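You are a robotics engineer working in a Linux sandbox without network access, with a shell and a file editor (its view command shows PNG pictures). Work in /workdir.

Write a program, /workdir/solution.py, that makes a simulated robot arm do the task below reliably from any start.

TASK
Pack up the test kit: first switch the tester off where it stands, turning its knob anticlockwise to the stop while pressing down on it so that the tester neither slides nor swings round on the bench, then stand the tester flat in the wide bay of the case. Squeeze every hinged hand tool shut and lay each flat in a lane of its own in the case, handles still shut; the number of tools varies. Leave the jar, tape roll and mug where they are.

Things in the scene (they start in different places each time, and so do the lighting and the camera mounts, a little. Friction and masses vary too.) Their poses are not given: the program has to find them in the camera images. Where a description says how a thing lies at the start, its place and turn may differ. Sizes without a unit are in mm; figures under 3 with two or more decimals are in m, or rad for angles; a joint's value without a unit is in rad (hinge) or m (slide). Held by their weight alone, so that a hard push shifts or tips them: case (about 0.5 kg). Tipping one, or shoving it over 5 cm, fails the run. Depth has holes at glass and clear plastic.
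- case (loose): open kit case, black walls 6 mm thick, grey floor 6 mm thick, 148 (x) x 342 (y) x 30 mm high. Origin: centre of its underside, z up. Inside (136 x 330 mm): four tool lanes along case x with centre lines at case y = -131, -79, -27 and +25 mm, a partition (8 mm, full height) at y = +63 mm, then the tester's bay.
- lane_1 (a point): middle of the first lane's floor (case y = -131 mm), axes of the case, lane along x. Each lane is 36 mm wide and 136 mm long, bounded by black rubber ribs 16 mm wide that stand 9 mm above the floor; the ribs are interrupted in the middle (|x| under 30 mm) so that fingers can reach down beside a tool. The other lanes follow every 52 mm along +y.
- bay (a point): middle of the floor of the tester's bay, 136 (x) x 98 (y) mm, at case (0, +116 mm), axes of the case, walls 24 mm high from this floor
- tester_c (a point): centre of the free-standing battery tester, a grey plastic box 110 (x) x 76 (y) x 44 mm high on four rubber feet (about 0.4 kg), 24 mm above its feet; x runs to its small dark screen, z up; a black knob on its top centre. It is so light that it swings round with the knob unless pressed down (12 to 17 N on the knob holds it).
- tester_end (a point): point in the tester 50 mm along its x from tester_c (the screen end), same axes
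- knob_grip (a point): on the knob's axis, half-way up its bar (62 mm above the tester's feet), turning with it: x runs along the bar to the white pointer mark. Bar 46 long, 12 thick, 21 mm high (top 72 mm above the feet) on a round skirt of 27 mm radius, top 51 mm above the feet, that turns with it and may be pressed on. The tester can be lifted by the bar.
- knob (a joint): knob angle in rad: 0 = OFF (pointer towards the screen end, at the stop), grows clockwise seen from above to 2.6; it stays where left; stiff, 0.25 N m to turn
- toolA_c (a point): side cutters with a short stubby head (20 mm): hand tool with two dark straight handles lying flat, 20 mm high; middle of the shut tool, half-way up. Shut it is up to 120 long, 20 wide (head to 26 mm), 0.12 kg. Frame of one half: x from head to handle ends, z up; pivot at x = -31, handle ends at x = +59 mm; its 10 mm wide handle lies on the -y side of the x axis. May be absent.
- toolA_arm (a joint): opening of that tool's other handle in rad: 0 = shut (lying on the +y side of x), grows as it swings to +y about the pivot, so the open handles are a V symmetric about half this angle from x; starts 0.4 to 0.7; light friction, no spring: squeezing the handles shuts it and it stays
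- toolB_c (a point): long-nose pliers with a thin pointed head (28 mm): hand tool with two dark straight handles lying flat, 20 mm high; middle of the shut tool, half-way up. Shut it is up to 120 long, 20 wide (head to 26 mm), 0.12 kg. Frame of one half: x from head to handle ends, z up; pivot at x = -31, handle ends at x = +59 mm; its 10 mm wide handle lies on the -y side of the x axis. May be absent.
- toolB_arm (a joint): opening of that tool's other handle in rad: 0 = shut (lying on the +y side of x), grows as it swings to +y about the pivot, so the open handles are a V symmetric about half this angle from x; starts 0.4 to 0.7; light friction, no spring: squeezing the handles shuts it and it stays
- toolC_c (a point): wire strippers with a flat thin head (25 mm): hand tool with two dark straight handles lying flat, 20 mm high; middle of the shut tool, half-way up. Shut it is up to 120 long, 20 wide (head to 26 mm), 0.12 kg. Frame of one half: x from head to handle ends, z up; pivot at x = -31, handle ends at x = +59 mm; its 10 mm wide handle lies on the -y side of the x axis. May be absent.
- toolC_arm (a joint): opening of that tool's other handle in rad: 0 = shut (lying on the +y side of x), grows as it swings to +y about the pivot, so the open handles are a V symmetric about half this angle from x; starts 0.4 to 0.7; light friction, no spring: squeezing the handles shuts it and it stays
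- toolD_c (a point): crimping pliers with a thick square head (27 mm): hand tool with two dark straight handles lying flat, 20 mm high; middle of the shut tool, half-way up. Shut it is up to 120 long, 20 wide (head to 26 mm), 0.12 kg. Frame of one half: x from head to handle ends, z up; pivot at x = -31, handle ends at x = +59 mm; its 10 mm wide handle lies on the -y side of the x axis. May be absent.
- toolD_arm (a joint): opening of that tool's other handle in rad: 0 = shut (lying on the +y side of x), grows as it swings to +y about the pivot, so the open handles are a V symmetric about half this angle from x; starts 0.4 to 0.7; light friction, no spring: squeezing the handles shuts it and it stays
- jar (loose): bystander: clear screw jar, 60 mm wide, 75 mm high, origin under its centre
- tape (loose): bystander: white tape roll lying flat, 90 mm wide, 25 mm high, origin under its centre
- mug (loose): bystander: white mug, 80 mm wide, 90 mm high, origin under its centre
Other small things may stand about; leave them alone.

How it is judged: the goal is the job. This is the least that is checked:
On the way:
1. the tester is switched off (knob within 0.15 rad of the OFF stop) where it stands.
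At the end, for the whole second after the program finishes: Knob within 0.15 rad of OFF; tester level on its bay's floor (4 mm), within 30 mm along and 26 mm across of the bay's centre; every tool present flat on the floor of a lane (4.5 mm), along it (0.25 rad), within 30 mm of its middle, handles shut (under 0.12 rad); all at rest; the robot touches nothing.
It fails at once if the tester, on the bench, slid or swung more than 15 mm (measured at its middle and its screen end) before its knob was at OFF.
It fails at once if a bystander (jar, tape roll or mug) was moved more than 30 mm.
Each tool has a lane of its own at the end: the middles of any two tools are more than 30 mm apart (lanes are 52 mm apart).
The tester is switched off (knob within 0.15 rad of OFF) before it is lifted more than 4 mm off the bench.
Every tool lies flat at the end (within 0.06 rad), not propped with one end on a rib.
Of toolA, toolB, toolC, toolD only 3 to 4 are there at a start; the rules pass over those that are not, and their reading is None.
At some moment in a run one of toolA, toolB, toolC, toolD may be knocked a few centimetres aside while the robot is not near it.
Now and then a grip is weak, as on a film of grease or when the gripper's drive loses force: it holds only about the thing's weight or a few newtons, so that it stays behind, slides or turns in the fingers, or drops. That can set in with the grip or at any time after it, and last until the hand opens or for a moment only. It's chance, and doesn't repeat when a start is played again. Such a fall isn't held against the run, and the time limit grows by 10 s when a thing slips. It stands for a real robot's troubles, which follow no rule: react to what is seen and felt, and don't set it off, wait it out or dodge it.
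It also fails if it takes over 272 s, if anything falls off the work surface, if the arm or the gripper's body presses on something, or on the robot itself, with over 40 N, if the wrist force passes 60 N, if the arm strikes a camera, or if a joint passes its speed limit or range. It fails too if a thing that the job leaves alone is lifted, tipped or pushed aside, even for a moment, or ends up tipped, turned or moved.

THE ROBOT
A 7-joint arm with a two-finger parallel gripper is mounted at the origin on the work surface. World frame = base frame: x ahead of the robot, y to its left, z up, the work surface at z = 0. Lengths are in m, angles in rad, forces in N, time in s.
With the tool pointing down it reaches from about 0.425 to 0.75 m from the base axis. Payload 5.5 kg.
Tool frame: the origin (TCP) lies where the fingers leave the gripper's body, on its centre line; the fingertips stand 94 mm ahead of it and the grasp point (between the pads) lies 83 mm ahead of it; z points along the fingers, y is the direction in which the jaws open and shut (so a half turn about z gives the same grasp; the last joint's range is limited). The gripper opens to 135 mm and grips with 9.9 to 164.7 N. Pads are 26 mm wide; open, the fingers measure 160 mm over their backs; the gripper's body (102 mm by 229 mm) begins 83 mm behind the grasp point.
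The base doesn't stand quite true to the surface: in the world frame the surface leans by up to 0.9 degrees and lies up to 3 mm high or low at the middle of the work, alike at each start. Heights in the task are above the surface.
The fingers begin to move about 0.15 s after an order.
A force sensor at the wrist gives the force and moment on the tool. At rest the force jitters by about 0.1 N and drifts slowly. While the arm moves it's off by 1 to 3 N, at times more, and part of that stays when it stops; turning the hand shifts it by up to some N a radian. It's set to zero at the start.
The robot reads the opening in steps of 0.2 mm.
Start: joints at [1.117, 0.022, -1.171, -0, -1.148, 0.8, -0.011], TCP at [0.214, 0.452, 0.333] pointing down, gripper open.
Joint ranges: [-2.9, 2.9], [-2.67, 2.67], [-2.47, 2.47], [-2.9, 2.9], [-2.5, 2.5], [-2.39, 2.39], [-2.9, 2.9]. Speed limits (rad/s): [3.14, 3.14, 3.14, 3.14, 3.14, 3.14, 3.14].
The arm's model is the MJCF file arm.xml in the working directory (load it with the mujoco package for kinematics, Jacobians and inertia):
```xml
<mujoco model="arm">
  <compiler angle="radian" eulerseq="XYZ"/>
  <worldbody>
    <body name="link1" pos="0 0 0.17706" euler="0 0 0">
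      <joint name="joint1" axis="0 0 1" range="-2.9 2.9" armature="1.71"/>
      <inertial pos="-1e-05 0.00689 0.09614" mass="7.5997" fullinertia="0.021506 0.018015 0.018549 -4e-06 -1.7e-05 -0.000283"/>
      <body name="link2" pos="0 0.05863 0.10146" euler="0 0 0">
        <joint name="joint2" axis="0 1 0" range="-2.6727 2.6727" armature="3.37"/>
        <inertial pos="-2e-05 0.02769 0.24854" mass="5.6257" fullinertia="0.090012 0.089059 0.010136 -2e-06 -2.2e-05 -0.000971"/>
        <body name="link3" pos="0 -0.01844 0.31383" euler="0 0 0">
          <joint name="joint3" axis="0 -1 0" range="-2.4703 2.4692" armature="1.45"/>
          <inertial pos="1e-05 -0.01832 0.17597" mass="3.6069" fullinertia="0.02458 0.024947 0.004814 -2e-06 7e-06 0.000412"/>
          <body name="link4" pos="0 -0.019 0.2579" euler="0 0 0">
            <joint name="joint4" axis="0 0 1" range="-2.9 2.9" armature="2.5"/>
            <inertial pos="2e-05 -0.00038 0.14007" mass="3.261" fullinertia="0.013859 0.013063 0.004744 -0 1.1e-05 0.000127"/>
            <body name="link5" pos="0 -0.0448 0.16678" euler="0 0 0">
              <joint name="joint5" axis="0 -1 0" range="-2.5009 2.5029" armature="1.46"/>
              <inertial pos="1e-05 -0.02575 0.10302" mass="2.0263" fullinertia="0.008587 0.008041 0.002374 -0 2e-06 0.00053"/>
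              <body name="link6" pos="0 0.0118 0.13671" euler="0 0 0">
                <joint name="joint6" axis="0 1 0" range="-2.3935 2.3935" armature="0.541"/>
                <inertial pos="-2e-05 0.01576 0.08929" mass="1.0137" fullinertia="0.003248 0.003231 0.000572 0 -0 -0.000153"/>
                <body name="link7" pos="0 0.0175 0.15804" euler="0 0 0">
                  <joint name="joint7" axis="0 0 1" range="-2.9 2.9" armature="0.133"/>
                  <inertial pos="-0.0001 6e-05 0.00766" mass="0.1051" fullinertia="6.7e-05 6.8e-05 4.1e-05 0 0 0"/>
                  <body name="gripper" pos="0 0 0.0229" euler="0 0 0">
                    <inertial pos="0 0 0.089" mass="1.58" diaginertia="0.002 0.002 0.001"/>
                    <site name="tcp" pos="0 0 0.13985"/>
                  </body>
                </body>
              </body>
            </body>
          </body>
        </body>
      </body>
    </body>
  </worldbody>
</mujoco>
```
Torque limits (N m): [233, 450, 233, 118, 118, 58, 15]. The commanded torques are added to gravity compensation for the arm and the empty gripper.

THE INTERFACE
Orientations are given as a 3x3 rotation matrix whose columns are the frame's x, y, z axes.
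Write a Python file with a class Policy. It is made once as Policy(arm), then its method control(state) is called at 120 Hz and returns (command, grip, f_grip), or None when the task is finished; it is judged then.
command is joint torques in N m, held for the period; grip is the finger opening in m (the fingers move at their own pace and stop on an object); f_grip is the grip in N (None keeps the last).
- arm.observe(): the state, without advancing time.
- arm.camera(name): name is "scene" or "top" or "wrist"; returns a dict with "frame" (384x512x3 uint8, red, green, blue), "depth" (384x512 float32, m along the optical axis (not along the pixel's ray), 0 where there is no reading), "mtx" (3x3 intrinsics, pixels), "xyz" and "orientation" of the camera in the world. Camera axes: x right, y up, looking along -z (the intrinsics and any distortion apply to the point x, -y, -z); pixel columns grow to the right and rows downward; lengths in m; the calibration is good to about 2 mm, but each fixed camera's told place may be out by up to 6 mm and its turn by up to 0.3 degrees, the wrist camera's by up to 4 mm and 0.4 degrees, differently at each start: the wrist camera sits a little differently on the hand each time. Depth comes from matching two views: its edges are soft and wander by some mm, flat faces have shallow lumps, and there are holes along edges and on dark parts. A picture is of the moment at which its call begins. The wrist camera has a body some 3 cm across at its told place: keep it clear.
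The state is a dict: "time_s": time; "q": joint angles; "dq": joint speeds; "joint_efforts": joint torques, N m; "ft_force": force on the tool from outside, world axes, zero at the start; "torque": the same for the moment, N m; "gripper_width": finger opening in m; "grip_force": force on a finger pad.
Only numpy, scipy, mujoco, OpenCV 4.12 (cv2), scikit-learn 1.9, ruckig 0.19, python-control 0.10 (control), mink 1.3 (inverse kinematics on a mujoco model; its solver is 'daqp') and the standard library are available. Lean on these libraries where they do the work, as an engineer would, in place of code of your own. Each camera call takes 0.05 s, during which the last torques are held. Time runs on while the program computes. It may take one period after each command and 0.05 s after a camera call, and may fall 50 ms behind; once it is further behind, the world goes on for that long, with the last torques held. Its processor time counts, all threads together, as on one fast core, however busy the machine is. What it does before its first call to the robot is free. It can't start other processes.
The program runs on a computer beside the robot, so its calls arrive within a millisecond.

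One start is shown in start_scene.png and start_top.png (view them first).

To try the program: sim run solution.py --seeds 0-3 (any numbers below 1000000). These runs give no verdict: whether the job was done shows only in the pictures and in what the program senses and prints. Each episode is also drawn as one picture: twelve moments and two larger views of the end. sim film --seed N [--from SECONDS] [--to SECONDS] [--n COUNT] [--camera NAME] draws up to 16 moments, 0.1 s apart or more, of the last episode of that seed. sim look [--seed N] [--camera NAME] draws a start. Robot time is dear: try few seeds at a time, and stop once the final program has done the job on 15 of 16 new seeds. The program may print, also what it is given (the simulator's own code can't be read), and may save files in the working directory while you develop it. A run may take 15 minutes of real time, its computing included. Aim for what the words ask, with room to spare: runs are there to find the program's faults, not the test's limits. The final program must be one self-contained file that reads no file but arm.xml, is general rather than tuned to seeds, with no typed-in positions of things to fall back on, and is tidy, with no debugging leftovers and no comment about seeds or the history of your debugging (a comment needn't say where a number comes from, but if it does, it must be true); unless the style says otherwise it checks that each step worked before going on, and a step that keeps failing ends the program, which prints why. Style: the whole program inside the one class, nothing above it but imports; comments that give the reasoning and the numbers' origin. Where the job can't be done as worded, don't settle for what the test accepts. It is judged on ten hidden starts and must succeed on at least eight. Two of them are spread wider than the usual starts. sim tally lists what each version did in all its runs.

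View /workdir/start_scene.png

View /workdir/start_top.png

```bash
cd /workdir; ls -la; cat arm.xml | head -5; sim --help; sim run --help; sim look --help; sim film --help; nproc; python -V
```

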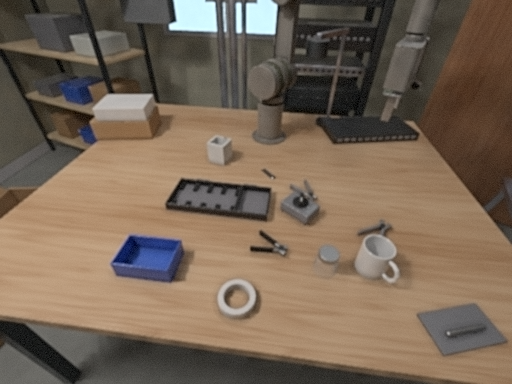

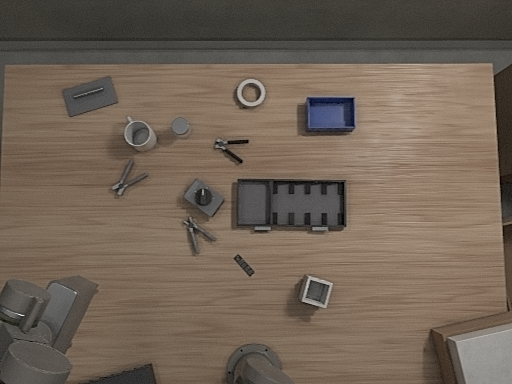

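```text
total 552
drwxr-xr-x  3 agent agent   4096 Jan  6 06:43 .
drwxr-xr-x 23 root  root    4096 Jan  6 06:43 ..
-rw-r--r--  1 agent agent   2418 Jan  1  1970 arm.xml
drwxr-xr-x  2 agent agent   4096 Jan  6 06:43 pics
-rw-r--r--  1 agent agent 279645 Jan  1  1970 start_scene.png
-rw-r--r--  1 agent agent 262875 Jan  1  1970 start_top.png
<mujoco model="arm">
  <compiler angle="radian" eulerseq="XYZ"/>
  <worldbody>
    <body name="link1" pos="0 0 0.17706" euler="0 0 0">
      <joint name="joint1" axis="0 0 1" range="-2.9 2.9" armature="1.71"/>
usage: sim [-h] {run,look,film,tally} ...

positional arguments:
  {run,look,film,tally}

options:
  -h, --help            show this help message and exit
usage: sim run [-h] [--seeds SEEDS] [--film] program

positional arguments:
  program

options:
  -h, --help     show this help message and exit
  --seeds SEEDS
  --film
usage: sim look [-h] [--seed SEED] [--camera CAMERA]

options:
  -h, --help       show this help message and exit
  --seed SEED
  --camera CAMERA
usage: sim film [-h] [--seed SEED] [--from START] [--to STOP] [--n N]
                [--camera CAMERA]

options:
  -h, --help       show this help message and exit
  --seed SEED
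  --from START
  --to STOP
  --n N
  --camera CAMERA
4
Python 3.13.15
```

```bash
cd /workdir; for s in 1 2 3 4 5 6; do sim look --seed $s --camera top; done; sim look --seed 1 --camera wrist; ls pics; sim tally
```

```text
picture: /workdir/pics/look_1.png
picture: /workdir/pics/look_2.png
picture: /workdir/pics/look_3.png
picture: /workdir/pics/look_4.png
picture: /workdir/pics/look_5.png
picture: /workdir/pics/look_6.png
picture: /workdir/pics/look_7.png
look_1.png
look_2.png
look_3.png
look_4.png
look_5.png
look_6.png
look_7.png
no runs yet
```

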